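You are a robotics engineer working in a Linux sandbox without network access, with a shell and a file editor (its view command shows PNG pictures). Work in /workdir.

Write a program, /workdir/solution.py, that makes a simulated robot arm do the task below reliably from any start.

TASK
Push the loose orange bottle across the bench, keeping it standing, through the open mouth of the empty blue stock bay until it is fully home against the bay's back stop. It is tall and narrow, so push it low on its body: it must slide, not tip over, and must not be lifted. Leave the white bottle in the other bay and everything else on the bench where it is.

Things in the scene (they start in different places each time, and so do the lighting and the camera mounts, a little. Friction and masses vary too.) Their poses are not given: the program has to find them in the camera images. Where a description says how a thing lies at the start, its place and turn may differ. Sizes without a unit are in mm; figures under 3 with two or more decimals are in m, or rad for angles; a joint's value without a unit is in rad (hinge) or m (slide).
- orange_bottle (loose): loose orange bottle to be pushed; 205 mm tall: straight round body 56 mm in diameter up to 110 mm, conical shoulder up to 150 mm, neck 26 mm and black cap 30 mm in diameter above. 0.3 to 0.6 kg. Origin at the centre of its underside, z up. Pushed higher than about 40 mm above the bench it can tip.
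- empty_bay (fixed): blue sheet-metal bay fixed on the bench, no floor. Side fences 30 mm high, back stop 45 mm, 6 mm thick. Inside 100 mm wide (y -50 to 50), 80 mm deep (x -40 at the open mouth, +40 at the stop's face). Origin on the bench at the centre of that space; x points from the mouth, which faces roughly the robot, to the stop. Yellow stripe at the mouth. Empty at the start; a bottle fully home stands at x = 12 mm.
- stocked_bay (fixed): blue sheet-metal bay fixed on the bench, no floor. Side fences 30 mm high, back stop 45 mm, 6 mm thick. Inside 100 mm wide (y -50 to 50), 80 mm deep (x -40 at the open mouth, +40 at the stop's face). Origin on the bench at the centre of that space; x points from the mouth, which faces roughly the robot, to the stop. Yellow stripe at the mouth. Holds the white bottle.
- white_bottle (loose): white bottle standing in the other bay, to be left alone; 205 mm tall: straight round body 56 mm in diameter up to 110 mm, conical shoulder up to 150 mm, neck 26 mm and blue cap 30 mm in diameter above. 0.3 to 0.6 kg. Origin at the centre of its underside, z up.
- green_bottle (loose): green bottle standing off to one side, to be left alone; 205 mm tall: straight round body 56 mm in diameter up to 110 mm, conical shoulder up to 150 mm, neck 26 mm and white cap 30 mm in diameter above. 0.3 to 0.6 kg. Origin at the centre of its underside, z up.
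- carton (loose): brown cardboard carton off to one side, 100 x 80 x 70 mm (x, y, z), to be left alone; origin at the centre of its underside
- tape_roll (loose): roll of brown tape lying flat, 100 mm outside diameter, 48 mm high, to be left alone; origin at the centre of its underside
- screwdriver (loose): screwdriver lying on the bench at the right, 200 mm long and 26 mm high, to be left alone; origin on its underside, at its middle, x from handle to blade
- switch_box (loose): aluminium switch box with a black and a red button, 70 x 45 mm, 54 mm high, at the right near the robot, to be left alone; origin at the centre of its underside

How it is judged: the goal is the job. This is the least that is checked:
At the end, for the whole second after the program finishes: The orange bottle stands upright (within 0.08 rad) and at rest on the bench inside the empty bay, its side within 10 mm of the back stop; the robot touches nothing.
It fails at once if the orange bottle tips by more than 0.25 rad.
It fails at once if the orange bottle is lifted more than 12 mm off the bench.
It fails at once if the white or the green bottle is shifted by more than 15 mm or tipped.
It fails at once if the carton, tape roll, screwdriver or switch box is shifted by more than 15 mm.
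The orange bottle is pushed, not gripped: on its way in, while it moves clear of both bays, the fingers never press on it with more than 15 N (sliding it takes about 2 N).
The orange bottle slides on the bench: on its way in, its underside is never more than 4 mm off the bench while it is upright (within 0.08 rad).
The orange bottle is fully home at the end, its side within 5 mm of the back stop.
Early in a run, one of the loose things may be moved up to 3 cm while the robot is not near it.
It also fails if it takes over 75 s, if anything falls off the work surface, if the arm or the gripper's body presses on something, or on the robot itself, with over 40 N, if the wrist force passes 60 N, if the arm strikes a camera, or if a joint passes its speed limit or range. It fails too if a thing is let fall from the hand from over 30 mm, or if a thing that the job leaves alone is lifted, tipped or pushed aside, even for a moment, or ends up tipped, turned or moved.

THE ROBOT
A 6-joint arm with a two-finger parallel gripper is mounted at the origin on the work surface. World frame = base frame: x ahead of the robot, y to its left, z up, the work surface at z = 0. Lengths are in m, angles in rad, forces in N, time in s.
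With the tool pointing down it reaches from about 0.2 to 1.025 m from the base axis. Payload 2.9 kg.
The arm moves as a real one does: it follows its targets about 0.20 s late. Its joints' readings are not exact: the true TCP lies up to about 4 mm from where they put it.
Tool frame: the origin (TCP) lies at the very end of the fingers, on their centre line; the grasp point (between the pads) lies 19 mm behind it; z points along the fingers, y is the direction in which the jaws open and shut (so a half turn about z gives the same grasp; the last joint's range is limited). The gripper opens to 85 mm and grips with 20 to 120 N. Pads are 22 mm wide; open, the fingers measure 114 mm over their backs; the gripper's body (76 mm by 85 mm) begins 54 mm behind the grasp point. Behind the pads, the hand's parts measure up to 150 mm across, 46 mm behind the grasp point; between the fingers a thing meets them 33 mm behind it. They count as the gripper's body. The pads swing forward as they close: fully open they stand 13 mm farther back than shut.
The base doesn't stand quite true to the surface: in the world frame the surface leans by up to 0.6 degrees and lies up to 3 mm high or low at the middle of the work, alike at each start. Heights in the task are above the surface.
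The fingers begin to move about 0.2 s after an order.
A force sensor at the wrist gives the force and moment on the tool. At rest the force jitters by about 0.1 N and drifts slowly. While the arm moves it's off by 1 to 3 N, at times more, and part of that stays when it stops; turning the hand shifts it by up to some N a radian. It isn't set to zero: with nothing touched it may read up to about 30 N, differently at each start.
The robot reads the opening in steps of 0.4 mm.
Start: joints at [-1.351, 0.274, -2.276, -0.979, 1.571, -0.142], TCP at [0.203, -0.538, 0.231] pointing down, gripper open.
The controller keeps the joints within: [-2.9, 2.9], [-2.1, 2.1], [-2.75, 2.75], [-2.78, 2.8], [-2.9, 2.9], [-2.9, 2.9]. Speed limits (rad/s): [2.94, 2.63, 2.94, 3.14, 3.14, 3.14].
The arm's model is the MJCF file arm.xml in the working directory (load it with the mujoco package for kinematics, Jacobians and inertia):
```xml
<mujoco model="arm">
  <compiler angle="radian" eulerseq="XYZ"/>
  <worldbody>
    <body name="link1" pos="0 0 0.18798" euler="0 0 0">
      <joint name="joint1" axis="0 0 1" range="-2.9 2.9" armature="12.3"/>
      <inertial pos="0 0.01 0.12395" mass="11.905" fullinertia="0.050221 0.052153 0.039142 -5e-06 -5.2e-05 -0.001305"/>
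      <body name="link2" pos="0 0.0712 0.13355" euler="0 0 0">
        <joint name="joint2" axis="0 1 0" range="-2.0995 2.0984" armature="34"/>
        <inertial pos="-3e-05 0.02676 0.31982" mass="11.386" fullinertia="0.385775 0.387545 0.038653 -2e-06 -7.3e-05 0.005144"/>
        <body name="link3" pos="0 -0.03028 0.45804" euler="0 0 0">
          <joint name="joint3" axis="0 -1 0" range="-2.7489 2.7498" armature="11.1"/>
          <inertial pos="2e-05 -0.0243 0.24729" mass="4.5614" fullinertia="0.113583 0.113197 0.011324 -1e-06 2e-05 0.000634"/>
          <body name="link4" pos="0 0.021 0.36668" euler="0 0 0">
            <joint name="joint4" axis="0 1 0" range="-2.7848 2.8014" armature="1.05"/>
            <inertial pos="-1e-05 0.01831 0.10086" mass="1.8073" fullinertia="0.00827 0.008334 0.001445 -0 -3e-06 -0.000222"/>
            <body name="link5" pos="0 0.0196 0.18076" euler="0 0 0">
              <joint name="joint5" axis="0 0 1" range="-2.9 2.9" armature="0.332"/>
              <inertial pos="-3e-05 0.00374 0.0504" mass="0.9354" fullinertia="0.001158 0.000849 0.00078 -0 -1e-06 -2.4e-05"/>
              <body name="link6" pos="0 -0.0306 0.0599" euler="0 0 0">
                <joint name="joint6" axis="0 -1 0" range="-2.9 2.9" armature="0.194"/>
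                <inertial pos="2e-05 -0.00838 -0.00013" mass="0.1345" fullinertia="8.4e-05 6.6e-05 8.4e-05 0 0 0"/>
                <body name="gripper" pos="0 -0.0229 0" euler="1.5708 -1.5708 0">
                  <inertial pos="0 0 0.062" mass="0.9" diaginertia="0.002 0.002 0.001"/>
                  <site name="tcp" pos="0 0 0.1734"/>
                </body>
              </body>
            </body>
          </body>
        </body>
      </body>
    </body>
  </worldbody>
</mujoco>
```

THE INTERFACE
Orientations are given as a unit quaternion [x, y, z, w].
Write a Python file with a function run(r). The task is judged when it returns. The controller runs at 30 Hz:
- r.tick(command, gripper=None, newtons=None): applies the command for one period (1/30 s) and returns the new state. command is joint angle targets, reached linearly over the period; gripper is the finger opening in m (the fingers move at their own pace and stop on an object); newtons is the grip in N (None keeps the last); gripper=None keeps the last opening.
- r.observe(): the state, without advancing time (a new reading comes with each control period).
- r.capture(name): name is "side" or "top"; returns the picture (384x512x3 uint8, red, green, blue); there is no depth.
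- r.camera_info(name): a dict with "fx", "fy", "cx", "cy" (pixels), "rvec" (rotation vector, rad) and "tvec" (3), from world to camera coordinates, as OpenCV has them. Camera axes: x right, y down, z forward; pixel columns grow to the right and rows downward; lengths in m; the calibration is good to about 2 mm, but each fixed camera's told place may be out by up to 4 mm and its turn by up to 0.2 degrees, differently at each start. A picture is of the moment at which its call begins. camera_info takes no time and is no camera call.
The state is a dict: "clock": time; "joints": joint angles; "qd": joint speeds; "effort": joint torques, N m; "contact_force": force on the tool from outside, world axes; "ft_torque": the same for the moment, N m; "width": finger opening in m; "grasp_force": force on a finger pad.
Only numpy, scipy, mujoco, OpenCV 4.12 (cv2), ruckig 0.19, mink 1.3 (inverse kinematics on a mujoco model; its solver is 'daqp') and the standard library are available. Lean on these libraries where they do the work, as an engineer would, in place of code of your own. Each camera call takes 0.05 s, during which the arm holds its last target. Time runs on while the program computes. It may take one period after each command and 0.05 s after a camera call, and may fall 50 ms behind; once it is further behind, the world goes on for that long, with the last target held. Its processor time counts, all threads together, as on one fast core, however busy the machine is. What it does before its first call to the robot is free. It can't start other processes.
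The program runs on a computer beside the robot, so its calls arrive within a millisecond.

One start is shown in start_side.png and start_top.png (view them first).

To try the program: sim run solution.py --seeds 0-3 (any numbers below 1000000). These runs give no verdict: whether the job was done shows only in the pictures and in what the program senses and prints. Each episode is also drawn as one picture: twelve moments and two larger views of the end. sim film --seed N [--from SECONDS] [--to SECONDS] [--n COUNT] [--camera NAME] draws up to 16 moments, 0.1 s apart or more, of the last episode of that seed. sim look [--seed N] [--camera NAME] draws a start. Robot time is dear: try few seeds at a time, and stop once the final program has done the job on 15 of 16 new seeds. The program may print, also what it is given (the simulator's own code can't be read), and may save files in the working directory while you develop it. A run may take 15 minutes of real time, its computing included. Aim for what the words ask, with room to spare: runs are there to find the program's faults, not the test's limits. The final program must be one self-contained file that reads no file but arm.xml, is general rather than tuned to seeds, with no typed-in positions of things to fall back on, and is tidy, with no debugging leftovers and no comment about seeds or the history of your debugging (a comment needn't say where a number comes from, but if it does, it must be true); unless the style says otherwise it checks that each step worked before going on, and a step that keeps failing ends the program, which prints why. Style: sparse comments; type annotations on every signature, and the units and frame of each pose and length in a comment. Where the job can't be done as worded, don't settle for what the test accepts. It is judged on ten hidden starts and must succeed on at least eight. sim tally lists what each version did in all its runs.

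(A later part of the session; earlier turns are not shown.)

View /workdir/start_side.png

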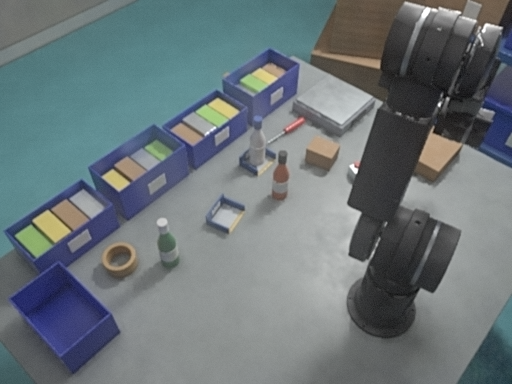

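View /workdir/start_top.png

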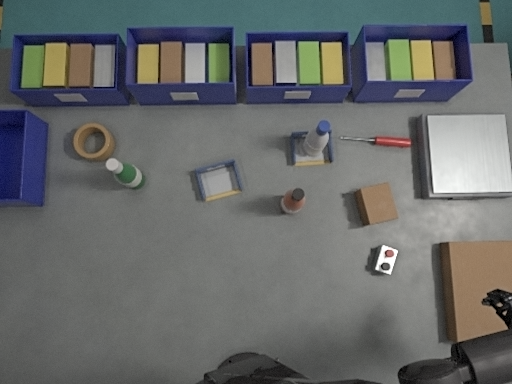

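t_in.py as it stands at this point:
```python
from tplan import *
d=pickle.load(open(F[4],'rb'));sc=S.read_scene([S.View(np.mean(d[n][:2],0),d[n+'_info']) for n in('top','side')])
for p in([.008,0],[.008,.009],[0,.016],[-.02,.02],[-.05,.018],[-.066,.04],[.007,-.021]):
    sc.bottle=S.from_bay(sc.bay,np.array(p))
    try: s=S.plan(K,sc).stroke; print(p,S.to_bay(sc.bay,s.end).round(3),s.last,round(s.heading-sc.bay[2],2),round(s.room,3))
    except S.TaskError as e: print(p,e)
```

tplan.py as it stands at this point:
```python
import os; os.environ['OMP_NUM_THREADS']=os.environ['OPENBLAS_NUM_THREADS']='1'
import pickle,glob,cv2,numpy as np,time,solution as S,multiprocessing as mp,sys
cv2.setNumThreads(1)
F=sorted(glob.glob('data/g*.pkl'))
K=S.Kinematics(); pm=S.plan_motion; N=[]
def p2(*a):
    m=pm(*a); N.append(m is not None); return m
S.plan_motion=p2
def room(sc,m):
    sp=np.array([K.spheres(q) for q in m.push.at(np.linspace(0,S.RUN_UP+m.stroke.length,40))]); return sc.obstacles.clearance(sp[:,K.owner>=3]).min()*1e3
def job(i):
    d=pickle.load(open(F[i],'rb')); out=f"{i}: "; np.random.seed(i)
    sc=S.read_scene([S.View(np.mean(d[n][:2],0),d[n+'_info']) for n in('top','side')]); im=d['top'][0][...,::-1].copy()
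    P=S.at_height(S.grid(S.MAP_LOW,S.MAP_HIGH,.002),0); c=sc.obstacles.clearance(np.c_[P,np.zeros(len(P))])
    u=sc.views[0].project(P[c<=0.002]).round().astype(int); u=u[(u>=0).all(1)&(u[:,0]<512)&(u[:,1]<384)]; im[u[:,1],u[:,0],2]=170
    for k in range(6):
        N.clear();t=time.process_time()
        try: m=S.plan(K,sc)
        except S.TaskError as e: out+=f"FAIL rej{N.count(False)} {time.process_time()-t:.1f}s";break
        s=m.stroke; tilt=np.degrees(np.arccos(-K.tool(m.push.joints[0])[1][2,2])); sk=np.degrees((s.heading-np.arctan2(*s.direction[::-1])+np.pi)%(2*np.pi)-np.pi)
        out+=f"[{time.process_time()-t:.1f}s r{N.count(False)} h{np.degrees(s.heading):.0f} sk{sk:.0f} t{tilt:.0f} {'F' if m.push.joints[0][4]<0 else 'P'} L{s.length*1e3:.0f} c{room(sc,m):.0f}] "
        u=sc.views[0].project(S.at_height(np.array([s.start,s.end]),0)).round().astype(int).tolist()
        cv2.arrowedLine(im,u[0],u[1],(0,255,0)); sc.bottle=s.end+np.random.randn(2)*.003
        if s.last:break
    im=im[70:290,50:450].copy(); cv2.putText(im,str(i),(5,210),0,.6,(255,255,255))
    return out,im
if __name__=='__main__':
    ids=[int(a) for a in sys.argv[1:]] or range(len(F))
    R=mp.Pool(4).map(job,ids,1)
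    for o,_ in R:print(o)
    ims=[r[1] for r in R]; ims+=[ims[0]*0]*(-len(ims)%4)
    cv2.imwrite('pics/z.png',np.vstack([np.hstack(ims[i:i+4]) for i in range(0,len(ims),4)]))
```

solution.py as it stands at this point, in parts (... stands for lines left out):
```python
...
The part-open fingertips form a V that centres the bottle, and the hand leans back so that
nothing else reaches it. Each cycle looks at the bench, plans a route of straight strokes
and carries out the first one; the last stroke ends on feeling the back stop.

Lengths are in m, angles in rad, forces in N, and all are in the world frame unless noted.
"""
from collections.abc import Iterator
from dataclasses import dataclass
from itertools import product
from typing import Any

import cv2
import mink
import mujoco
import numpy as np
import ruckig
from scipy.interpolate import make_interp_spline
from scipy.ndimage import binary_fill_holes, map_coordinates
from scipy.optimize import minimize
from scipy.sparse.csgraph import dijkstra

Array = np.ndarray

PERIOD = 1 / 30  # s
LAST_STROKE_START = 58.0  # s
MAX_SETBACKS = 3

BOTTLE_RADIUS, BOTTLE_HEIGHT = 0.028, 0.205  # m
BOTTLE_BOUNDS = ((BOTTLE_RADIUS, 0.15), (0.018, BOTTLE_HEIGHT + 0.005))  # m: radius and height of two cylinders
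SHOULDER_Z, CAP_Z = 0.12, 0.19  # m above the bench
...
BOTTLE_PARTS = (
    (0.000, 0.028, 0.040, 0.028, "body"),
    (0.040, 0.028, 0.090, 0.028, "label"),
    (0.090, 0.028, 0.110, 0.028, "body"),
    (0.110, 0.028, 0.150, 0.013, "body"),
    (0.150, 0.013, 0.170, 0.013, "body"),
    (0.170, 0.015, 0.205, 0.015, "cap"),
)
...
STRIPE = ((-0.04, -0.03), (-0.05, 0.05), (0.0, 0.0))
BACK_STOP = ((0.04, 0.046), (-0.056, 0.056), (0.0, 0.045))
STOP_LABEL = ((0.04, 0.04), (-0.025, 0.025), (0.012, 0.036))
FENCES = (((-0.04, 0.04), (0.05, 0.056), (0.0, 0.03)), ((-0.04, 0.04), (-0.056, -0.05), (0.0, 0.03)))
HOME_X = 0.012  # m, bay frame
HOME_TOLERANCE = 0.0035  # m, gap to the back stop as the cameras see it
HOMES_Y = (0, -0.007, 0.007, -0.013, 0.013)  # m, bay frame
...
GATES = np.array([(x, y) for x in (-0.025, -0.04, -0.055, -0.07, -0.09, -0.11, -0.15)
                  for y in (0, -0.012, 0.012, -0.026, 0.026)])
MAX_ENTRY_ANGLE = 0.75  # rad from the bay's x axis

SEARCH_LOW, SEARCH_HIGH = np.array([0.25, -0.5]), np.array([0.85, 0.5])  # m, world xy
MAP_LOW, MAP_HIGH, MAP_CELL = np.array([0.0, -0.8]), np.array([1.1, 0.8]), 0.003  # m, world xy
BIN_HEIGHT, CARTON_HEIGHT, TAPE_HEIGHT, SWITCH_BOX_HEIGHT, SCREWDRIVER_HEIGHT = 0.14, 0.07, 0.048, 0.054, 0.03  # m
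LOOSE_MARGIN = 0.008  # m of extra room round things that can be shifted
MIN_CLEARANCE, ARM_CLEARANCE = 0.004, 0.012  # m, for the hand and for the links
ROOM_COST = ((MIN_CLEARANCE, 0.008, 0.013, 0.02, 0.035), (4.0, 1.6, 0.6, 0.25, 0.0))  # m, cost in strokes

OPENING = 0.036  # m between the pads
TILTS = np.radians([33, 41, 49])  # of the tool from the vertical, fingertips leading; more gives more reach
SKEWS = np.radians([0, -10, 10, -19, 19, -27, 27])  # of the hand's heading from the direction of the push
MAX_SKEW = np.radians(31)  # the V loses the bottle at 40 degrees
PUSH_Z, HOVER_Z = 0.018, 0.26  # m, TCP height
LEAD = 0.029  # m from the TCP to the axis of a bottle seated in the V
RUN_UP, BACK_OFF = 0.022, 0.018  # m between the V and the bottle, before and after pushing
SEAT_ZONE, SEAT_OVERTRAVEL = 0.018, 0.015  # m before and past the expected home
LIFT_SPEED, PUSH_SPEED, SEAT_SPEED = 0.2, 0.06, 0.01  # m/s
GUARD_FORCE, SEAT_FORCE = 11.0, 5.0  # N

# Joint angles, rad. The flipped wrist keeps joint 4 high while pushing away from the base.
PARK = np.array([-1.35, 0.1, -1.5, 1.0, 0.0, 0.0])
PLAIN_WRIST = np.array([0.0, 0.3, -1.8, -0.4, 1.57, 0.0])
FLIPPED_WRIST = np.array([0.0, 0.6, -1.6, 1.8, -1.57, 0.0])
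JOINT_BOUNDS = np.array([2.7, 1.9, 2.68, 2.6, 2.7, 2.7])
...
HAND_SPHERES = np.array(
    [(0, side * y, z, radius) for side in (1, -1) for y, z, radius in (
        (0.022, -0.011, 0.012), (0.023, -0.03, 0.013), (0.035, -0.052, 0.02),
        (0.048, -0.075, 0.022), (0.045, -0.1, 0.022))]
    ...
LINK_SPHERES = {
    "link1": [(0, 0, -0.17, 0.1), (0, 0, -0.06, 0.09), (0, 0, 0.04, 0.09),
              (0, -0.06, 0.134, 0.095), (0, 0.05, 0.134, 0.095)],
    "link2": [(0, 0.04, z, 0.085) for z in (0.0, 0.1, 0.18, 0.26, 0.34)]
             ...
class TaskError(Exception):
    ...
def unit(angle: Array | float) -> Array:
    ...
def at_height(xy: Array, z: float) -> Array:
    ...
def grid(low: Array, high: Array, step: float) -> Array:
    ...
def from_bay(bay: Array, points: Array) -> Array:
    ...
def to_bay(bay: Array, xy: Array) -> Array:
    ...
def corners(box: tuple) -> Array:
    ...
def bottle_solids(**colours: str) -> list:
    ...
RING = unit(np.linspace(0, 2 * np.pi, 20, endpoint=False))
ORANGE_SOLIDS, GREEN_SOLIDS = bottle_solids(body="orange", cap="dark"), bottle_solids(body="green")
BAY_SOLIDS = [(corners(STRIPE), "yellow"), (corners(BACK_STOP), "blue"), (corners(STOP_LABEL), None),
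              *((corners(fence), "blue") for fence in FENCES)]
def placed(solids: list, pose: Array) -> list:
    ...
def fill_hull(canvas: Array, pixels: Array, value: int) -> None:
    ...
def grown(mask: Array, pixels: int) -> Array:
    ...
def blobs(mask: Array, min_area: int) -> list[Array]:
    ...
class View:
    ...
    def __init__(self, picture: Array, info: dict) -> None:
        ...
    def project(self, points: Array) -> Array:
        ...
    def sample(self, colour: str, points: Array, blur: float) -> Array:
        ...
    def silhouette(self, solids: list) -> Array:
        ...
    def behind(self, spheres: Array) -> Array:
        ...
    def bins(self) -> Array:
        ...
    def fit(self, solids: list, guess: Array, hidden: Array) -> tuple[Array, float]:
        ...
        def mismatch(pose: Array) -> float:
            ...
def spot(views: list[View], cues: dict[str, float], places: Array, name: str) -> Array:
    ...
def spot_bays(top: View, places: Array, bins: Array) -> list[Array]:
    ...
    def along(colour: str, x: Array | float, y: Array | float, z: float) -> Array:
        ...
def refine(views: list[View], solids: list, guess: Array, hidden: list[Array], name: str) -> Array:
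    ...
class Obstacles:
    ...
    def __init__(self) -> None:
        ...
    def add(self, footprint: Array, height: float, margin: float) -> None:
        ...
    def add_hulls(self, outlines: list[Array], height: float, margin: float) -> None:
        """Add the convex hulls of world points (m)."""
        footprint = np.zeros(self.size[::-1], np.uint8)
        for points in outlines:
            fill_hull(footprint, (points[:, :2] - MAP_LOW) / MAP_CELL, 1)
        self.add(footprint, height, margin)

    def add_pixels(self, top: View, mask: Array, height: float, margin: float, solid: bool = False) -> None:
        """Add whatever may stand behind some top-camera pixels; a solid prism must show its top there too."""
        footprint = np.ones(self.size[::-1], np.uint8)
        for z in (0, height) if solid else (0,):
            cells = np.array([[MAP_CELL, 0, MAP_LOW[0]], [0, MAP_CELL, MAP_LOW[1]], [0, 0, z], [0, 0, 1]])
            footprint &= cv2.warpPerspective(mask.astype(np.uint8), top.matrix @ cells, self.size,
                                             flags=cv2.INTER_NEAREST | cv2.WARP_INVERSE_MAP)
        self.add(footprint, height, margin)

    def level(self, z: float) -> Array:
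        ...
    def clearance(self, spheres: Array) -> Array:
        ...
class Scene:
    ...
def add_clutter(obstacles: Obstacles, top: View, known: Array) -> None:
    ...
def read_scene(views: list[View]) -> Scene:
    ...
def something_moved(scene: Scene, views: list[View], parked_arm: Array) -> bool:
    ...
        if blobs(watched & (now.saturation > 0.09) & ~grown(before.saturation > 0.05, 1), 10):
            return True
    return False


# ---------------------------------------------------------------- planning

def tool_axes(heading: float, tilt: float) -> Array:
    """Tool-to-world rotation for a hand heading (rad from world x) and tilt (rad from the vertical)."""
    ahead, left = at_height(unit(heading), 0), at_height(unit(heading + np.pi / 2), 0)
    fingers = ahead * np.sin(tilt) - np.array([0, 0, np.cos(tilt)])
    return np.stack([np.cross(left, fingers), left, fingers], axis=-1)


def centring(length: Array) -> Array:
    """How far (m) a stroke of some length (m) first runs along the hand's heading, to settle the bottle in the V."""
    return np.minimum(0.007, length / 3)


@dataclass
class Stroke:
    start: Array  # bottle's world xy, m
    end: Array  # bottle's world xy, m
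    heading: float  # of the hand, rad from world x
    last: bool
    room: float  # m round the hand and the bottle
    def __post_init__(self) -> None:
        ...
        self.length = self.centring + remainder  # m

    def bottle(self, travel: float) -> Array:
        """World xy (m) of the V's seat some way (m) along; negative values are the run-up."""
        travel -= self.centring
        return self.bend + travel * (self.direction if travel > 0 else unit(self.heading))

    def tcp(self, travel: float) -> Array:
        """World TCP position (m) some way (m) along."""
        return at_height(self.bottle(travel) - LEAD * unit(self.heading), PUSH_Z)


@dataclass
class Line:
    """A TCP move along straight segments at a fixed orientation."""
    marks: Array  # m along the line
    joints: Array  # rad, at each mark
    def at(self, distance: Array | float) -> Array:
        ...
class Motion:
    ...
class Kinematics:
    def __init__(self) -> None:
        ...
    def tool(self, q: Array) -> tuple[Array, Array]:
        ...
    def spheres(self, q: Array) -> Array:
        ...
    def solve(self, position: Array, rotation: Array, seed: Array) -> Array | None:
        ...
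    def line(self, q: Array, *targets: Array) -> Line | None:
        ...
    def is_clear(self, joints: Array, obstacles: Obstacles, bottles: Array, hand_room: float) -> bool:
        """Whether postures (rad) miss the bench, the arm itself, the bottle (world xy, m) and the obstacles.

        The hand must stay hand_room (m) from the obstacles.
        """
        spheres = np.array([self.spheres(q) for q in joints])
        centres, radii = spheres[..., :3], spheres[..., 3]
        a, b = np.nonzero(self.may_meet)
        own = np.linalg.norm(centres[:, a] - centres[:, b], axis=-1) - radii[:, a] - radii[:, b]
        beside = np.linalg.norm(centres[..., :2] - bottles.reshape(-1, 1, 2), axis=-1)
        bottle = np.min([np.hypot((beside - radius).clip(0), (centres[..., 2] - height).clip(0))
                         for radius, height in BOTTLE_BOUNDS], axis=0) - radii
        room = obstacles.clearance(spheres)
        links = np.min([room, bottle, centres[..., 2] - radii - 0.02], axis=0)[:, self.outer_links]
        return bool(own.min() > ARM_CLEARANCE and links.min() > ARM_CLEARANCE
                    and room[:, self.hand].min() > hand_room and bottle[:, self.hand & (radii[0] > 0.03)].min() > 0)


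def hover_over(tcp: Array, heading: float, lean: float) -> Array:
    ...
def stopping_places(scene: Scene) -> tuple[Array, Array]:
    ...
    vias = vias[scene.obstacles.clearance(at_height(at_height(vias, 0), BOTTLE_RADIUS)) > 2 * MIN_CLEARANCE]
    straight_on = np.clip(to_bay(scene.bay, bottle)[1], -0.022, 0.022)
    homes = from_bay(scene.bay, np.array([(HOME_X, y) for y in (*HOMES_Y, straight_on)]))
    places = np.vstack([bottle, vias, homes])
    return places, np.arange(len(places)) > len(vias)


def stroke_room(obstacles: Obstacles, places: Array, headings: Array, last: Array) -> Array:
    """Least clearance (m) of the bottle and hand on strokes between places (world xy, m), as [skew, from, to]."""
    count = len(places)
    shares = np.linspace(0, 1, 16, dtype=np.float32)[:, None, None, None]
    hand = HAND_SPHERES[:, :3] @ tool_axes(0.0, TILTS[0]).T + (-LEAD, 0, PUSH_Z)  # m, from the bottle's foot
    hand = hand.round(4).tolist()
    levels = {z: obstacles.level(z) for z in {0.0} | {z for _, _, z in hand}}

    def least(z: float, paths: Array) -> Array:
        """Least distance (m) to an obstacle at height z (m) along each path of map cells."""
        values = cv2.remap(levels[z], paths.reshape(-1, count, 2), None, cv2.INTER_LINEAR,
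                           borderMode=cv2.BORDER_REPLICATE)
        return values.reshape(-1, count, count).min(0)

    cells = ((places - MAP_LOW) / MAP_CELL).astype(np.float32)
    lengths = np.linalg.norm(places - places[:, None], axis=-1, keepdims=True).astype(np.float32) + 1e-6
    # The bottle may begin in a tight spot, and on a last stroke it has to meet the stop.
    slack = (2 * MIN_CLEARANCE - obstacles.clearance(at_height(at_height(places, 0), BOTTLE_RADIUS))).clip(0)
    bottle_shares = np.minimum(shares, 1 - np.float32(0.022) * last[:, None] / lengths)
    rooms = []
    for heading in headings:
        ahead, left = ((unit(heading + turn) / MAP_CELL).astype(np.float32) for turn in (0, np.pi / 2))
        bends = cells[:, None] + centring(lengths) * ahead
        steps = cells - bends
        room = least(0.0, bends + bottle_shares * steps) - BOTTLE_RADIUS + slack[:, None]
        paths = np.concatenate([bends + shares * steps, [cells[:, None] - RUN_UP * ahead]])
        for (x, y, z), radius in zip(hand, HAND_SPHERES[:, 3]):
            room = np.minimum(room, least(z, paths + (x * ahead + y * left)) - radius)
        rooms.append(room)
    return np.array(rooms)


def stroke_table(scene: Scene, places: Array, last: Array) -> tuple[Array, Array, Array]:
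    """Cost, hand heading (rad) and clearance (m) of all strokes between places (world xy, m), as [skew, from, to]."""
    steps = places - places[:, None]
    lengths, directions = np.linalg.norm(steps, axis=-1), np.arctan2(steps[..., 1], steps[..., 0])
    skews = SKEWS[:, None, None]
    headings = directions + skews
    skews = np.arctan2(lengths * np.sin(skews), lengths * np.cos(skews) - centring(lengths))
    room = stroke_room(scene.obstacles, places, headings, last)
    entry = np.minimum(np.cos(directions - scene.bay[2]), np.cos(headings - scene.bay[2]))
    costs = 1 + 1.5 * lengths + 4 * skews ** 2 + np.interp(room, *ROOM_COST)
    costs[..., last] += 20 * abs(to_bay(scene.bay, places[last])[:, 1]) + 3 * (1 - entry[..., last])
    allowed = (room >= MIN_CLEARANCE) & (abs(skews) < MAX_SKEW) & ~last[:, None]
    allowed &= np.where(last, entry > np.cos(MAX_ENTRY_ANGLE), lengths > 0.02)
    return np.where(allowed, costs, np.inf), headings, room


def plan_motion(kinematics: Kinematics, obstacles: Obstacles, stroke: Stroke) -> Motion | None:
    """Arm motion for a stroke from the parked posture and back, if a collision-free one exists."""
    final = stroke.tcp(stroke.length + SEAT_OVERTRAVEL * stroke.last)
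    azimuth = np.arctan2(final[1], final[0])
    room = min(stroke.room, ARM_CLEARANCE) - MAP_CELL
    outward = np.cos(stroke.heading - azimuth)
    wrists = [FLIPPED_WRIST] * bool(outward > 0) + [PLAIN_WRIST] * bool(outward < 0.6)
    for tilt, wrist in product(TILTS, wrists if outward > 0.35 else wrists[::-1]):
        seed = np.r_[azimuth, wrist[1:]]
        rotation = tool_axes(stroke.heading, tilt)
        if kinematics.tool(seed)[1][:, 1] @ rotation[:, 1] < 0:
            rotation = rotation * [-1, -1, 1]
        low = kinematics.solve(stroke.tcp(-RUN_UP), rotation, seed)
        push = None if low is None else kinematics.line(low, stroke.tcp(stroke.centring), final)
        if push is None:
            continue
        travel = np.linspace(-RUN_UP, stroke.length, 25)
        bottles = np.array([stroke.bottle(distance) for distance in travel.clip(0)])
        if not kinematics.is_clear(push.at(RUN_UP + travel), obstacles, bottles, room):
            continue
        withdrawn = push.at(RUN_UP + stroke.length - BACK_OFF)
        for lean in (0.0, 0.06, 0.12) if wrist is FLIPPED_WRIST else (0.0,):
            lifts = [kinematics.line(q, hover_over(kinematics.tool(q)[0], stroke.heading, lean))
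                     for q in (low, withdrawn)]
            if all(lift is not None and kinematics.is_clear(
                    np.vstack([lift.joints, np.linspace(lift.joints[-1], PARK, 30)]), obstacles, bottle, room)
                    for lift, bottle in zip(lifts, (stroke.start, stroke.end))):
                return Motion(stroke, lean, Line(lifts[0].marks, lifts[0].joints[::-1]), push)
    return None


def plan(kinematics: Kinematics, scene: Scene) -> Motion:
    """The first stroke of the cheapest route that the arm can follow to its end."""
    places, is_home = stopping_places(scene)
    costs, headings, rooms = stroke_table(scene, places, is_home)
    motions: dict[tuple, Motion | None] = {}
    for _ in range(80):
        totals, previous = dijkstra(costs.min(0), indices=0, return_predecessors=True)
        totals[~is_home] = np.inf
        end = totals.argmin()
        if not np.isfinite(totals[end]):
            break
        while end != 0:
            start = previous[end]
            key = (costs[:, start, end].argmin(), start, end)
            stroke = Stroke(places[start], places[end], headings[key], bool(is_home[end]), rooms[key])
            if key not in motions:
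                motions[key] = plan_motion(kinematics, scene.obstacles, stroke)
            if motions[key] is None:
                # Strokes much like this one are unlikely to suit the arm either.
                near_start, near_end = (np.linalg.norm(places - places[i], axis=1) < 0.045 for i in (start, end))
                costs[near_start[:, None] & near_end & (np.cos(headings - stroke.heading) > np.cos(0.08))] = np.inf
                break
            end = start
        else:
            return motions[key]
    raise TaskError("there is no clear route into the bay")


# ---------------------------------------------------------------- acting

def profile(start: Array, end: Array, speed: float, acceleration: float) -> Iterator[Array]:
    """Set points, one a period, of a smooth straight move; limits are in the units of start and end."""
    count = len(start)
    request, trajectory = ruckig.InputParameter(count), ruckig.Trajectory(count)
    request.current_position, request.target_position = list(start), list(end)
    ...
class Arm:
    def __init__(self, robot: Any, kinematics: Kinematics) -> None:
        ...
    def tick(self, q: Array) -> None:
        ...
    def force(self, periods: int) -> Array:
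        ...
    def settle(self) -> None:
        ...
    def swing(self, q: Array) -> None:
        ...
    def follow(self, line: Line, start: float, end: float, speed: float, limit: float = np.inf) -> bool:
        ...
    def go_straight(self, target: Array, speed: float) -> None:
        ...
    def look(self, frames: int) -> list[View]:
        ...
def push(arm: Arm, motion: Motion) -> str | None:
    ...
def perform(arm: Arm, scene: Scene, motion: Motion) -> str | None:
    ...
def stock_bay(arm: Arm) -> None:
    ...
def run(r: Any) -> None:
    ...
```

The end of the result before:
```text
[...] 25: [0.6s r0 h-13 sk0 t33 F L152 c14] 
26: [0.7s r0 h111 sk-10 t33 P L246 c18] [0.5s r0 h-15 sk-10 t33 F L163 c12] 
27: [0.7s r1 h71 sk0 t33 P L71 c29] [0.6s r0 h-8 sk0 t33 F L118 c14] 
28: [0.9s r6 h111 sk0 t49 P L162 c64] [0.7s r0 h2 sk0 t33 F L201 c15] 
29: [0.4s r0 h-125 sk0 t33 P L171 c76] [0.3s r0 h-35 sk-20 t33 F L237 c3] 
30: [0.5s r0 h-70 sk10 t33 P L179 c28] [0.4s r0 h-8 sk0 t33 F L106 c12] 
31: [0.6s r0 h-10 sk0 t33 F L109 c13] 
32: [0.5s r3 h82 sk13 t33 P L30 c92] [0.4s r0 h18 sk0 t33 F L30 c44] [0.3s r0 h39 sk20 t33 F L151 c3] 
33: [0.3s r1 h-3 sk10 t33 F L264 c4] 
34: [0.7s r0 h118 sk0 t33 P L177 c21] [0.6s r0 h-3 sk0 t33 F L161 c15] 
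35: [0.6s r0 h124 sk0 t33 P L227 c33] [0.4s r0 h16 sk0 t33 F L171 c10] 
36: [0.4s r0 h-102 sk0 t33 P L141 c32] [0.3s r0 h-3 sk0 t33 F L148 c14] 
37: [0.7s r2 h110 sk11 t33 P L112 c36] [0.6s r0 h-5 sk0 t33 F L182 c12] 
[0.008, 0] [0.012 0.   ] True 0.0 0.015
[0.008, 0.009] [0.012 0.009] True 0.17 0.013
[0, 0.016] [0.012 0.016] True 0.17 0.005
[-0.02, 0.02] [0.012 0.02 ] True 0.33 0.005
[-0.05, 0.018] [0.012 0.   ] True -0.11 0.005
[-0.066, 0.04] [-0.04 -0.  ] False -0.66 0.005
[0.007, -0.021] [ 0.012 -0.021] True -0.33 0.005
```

```bash
cd /workdir; python - <<'E'
s=open('solution.py').read()
def rep(a,b):
    global s
    assert s.count(a)==1,(a,s.count(a)); s=s.replace(a,b)
rep('self.add(footprint, height, margin)\n\n    def add_pixels','self.add(footprint, height, margin - MAP_CELL / 3)\n\n    def add_pixels')
rep('''SKEWS = np.radians([0, -10, 10, -19, 19, -27, 27])  # of the hand's heading from the direction of the push
''','''# A stance is the hand's skew from the direction of the push and its sideways roll, rad.
USUAL_STANCES = np.radians([(skew, 0) for skew in (0, -10, 10, -19, 19)])
TIGHT_STANCES = np.radians(list(product((0, -10, 10, -19, 19, -27, 27), (0, -16, 16))))
''')
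rep('''PUSH_Z, HOVER_Z = 0.018, 0.26  # m, TCP height
LEAD = 0.029  # m from the TCP to the axis of a bottle seated in the V
''','''V_CENTRE = np.array([-0.011, 0, -0.002])  # m, TCP frame: midway between the two corners that touch the bottle
LEAD = np.sqrt(BOTTLE_RADIUS ** 2 - (OPENING / 2) ** 2)  # m from the V's centre to the seated bottle's axis
PUSH_Z, HOVER_Z = 0.026, 0.26  # m, heights of the V's centre when pushing and of the TCP when hovering
''')
rep('MIN_CLEARANCE, ARM_CLEARANCE = 0.004, 0.012  # m, for the hand and for the links','MIN_CLEARANCE, USUAL_CLEARANCE = 0.004, 0.012  # m')
s=s.replace('ARM_CLEARANCE','USUAL_CLEARANCE')
rep('from scipy.sparse.csgraph import dijkstra\n','from scipy.sparse.csgraph import dijkstra\nfrom scipy.spatial.transform import Rotation\n')
a=s.index('def tool_axes');b=s.index('def centring')
s=s[:a]+'''def pushing_pose(heading: float, roll: float, tilt: float) -> tuple[Array, Array]:
    """TCP position (m, world axes, from the seated bottle's foot) and rotation for the hand's angles (rad)."""
    rotation = Rotation.from_euler("ZXY", [heading, roll, np.pi - tilt]).as_matrix()
    # Rolling lowers one fingertip, so the hand rides a little higher.
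    centre = at_height(-LEAD * unit(heading), PUSH_Z + 0.016 * abs(roll))
    return centre - rotation @ V_CENTRE, rotation


'''+s[b:]
rep('''    heading: float  # of the hand, rad from world x
''','''    heading: float  # of the hand, rad from world x
    roll: float  # of the hand about its heading, rad
''')
rep('''
    def tcp(self, travel: float) -> Array:
        """World TCP position (m) some way (m) along."""
        return at_height(self.bottle(travel) - LEAD * unit(self.heading), PUSH_Z)
''','')
a=s.index('def stroke_room');b=s.index('    def least')
s=s[:a]+'''def stroke_room(obstacles: Obstacles, places: Array, last: Array, headings: Array, rolls: Array) -> Array:
    """Least clearance (m) of the bottle and hand on strokes between places (world xy, m), as [stance, from, to]."""
    count = len(places)
    shares = np.linspace(0, 1, 16, dtype=np.float32)[:, None, None, None]
    level = cache(obstacles.level)

'''+s[b:]
rep('cv2.remap(levels[z],','cv2.remap(level(round(z, 3)),')
rep('from dataclasses import dataclass\n','from dataclasses import dataclass\nfrom functools import cache\n')
rep('    for heading in headings:\n','    for heading, roll in zip(headings, rolls):\n')
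rep('''        for (x, y, z), radius in zip(hand, HAND_SPHERES[:, 3]):''','''        offset, rotation = pushing_pose(0.0, roll, TILTS[0])
        for (x, y, z), radius in zip((offset + HAND_SPHERES[:, :3] @ rotation.T).tolist(), HAND_SPHERES[:, 3]):''')
rep('''def stroke_table(scene: Scene, places: Array, last: Array) -> tuple[Array, Array, Array]:
    """Cost, hand heading (rad) and clearance (m) of all strokes between places (world xy, m), as [skew, from, to]."""''','''def stroke_table(scene: Scene, places: Array, last: Array, stances: Array) -> tuple[Array, Array, Array]:
    """Cost, hand heading (rad) and clearance (m) of strokes between places (world xy, m), as [stance, from, to]."""''')
rep('skews = SKEWS[:, None, None]','skews, rolls = stances.T[..., None, None]')
rep('stroke_room(scene.obstacles, places, headings, last)','stroke_room(scene.obstacles, places, last, headings, stances[:, 1])')
rep('4 * skews ** 2 +','4 * (skews ** 2 + rolls ** 2) +')
rep('(room >= MIN_CLEARANCE) & (abs(skews) < MAX_SKEW) &','(abs(skews) < MAX_SKEW) &')
rep('''    final = stroke.tcp(stroke.length + SEAT_OVERTRAVEL * stroke.last)
    azimuth = np.arctan2(final[1], final[0])
''','''    stages = (-RUN_UP, stroke.centring, stroke.length + SEAT_OVERTRAVEL * stroke.last)  # m along the stroke
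    seats = at_height(np.array([stroke.bottle(travel) for travel in stages]), 0)
    azimuth = np.arctan2(stroke.end[1], stroke.end[0])
''')
rep('rotation = tool_axes(stroke.heading, tilt)','offset, rotation = pushing_pose(stroke.heading, stroke.roll, tilt)')
rep('solve(stroke.tcp(-RUN_UP), rotation','solve(seats[0] + offset, rotation')
rep('line(low, stroke.tcp(stroke.centring), final)','line(low, *(seats[1:] + offset))')
rep('''def plan(kinematics: Kinematics, scene: Scene) -> Motion:
    """The first stroke of the cheapest route that the arm can follow to its end."""''','''def search(kinematics: Kinematics, scene: Scene, stances: Array, clearance: float) -> Motion | None:
    """The first stroke of the cheapest route that keeps a clearance (m) and that the arm can follow to its end."""''')
rep('''stroke_table(scene, places, is_home)
''','''stroke_table(scene, places, is_home, stances)
    costs[rooms < clearance] = np.inf
''')
rep('''        if not np.isfinite(totals[end]):
            break''','''        if totals[end] > MAX_ROUTE_COST:
            break''') if False else None
rep('''            key = (costs[:, start, end].argmin(), start, end)
            stroke = Stroke(places[start], places[end], headings[key], bool''','''            key = (costs[:, start, end].argmin(), start, end)
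            stroke = Stroke(places[start], places[end], headings[key], stances[key[0], 1], bool''')
rep('''                costs[near_start[:, None] & near_end & (np.cos(headings - stroke.heading) > np.cos(0.08))] = np.inf
''','''                alike = (np.cos(headings - stroke.heading) > np.cos(0.08)) & near_start[:, None] & near_end
                costs[alike & (stances[:, 1] == stroke.roll)[:, None, None]] = np.inf
''')
rep('''            return motions[key]
    raise TaskError("there is no clear route into the bay")
''','''            return motions[key]
    return None


def plan(kinematics: Kinematics, scene: Scene) -> Motion:
    motion = (search(kinematics, scene, USUAL_STANCES, USUAL_CLEARANCE)
              or search(kinematics, scene, TIGHT_STANCES, MIN_CLEARANCE))
    if motion is None:
        raise TaskError("no route into the bay leaves room for the bottle and the hand")
    return motion
''')
open('solution.py','w').write(s)
E
sed -i 's/ t{tilt:.0f} / t{tilt:.0f} ro{np.degrees(s.roll):.0f} /' tplan.py; python -c "
import solution as S;print(S.pushing_pose(0,0,.576),S.pushing_pose(0,0.28,.576))"; python tplan.py; python t_in.py
```

```text
(array([-0.02958339, -0.        ,  0.01833129]), array([[-0.83864805,  0.        ,  0.54467371],
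       [ 0.        ,  1.        ,  0.        ],
       [-0.54467371,  0.        , -0.83864805]])) (array([-0.02958339,  0.00211929,  0.02310995]), array([[-8.38648048e-01, -1.38777878e-17,  5.44673711e-01],
       [ 1.50523657e-01,  9.61055438e-01,  2.31765125e-01],
       [-5.23461632e-01,  2.76355649e-01, -8.05987267e-01]]))
0: [0.4s r2 h14 sk-11 t33 ro0 F L127 c36] [0.3s r0 h-18 sk0 t33 ro0 F L117 c14] 
1: [0.6s r8 h148 sk-0 t33 ro0 P L54 c40] [0.4s r0 h13 sk0 t33 ro0 F L230 c13] 
2: [0.5s r0 h-78 sk0 t33 ro0 P L83 c24] [0.5s r0 h2 sk0 t33 ro0 F L103 c16] 
3: FAIL rej0 1.3s
4: [0.7s r3 h86 sk0 t33 ro0 P L54 c20] [0.5s r0 h-15 sk0 t33 ro0 F L122 c14] 
5: [0.6s r5 h-96 sk-10 t33 ro0 P L300 c22] [0.4s r0 h-10 sk0 t33 ro0 F L193 c11] 
6: [0.3s r0 h132 sk10 t33 ro0 P L191 c16] [0.3s r0 h12 sk0 t33 ro0 F L147 c13] 
7: [0.5s r0 h17 sk0 t33 ro0 F L140 c60] [0.4s r0 h-9 sk0 t33 ro0 F L97 c14] 
8: [0.5s r0 h142 sk10 t33 ro0 P L225 c17] [0.5s r0 h10 sk0 t33 ro0 F L201 c14] 
9: [0.7s r4 h-125 sk0 t33 ro0 P L166 c20] [0.5s r0 h11 sk10 t33 ro0 F L164 c13] 
10: [0.4s r0 h-155 sk-11 t33 ro0 P L129 c18] [0.5s r0 h-13 sk0 t33 ro0 F L183 c14] 
11: [0.5s r0 h1 sk0 t33 ro0 F L122 c13] 
12: [0.5s r0 h99 sk-11 t33 ro0 P L76 c18] [0.5s r0 h-102 sk10 t33 ro0 P L382 c23] [0.3s r0 h15 sk0 t41 ro0 F L163 c13] 
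13: FAIL rej0 1.3s
14: [0.7s r5 h-68 sk0 t33 ro0 P L64 c39] [0.5s r0 h-98 sk0 t33 ro0 P L268 c27] [0.5s r0 h-14 sk0 t33 ro0 F L121 c15] 
15: [0.6s r2 h94 sk0 t33 ro0 P L64 c53] [0.5s r0 h-5 sk0 t33 ro0 F L163 c16] 
16: [0.4s r1 h-131 sk10 t33 ro0 P L218 c15] [0.5s r0 h-81 sk0 t41 ro0 P L205 c70] [0.3s r0 h-20 sk0 t33 ro0 F L155 c13] 
17: [0.6s r0 h-140 sk0 t33 ro0 P L155 c30] [0.5s r0 h-15 sk0 t33 ro0 F L181 c15] 
18: [0.4s r1 h-48 sk-0 t33 ro0 F L55 c29] [0.3s r0 h-4 sk0 t33 ro0 F L82 c13] 
19: [0.5s r0 h104 sk-10 t33 ro0 P L211 c32] [0.4s r0 h-13 sk0 t33 ro0 F L174 c15] 
20: [0.5s r1 h134 sk0 t33 ro0 P L58 c31] [0.6s r0 h4 sk0 t33 ro0 F L189 c16] 
21: [0.5s r0 h104 sk-10 t33 ro0 P L169 c18] [0.5s r0 h-11 sk0 t33 ro0 F L150 c14] 
22: [0.9s r9 h-117 sk-10 t49 ro0 P L201 c28] [0.3s r0 h-8 sk0 t33 ro0 F L198 c14] 
23: [0.6s r0 h114 sk-11 t33 ro0 P L140 c31] [0.5s r0 h7 sk0 t33 ro0 F L152 c15] 
24: [2.1s r63 h-161 sk10 t33 ro0 P L164 c29] [1.2s r25 h110 sk19 t41 ro0 P L287 c29] [0.5s r0 h-3 sk10 t33 ro0 F L164 c14] 
25: [0.5s r0 h-13 sk0 t33 ro0 F L152 c15] 
26: [0.5s r0 h109 sk-10 t33 ro0 P L255 c17] [0.5s r0 h-8 sk0 t33 ro0 F L162 c14] 
27: [0.5s r1 h71 sk0 t33 ro0 P L71 c30] [0.5s r0 h-8 sk0 t33 ro0 F L118 c15] 
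28: [0.7s r5 h111 sk0 t49 ro0 P L162 c65] [0.4s r0 h2 sk0 t33 ro0 F L201 c16] 
29: [1.5s r0 h-122 sk-0 t33 ro0 P L132 c82] [1.2s r0 h-15 sk10 t36 ro-16 F L220 c7] 
30: [0.5s r0 h-70 sk10 t33 ro0 P L179 c29] [0.4s r0 h-8 sk0 t33 ro0 F L106 c13] 
31: [0.4s r0 h-10 sk0 t33 ro0 F L109 c14] 
32: [1.5s r0 h27 sk0 t36 ro16 F L202 c4] 
33: [1.2s r0 h-136 sk0 t33 ro0 P L48 c80] [1.0s r0 h6 sk10 t36 ro-16 F L294 c7] 
34: [0.5s r0 h118 sk0 t33 ro0 P L177 c23] [0.5s r0 h-3 sk0 t33 ro0 F L161 c16] 
35: [0.5s r0 h117 sk0 t33 ro0 P L228 c21] [0.3s r0 h25 sk10 t33 ro0 F L146 c14] 
36: [0.4s r0 h-107 sk0 t33 ro0 P L149 c37] [0.3s r0 h-1 sk0 t33 ro0 F L161 c15] 
37: [0.6s r1 h112 sk0 t33 ro0 P L119 c41] [0.5s r0 h-4 sk0 t33 ro0 F L208 c13] 
[0.008, 0] [0.012 0.   ] True 0.0 0.016
[0.008, 0.009] [0.012 0.009] True 0.17 0.014
[0, 0.016] [0.012 0.016] True 0.17 0.006
[-0.02, 0.02] [0.012 0.013] True 0.12 0.007
[-0.05, 0.018] [ 0.012 -0.007] True -0.21 0.006
[-0.066, 0.04] [-0.055  0.   ] False -0.97 0.007
[0.007, -0.021] [ 0.012 -0.021] True -0.17 0.005
```

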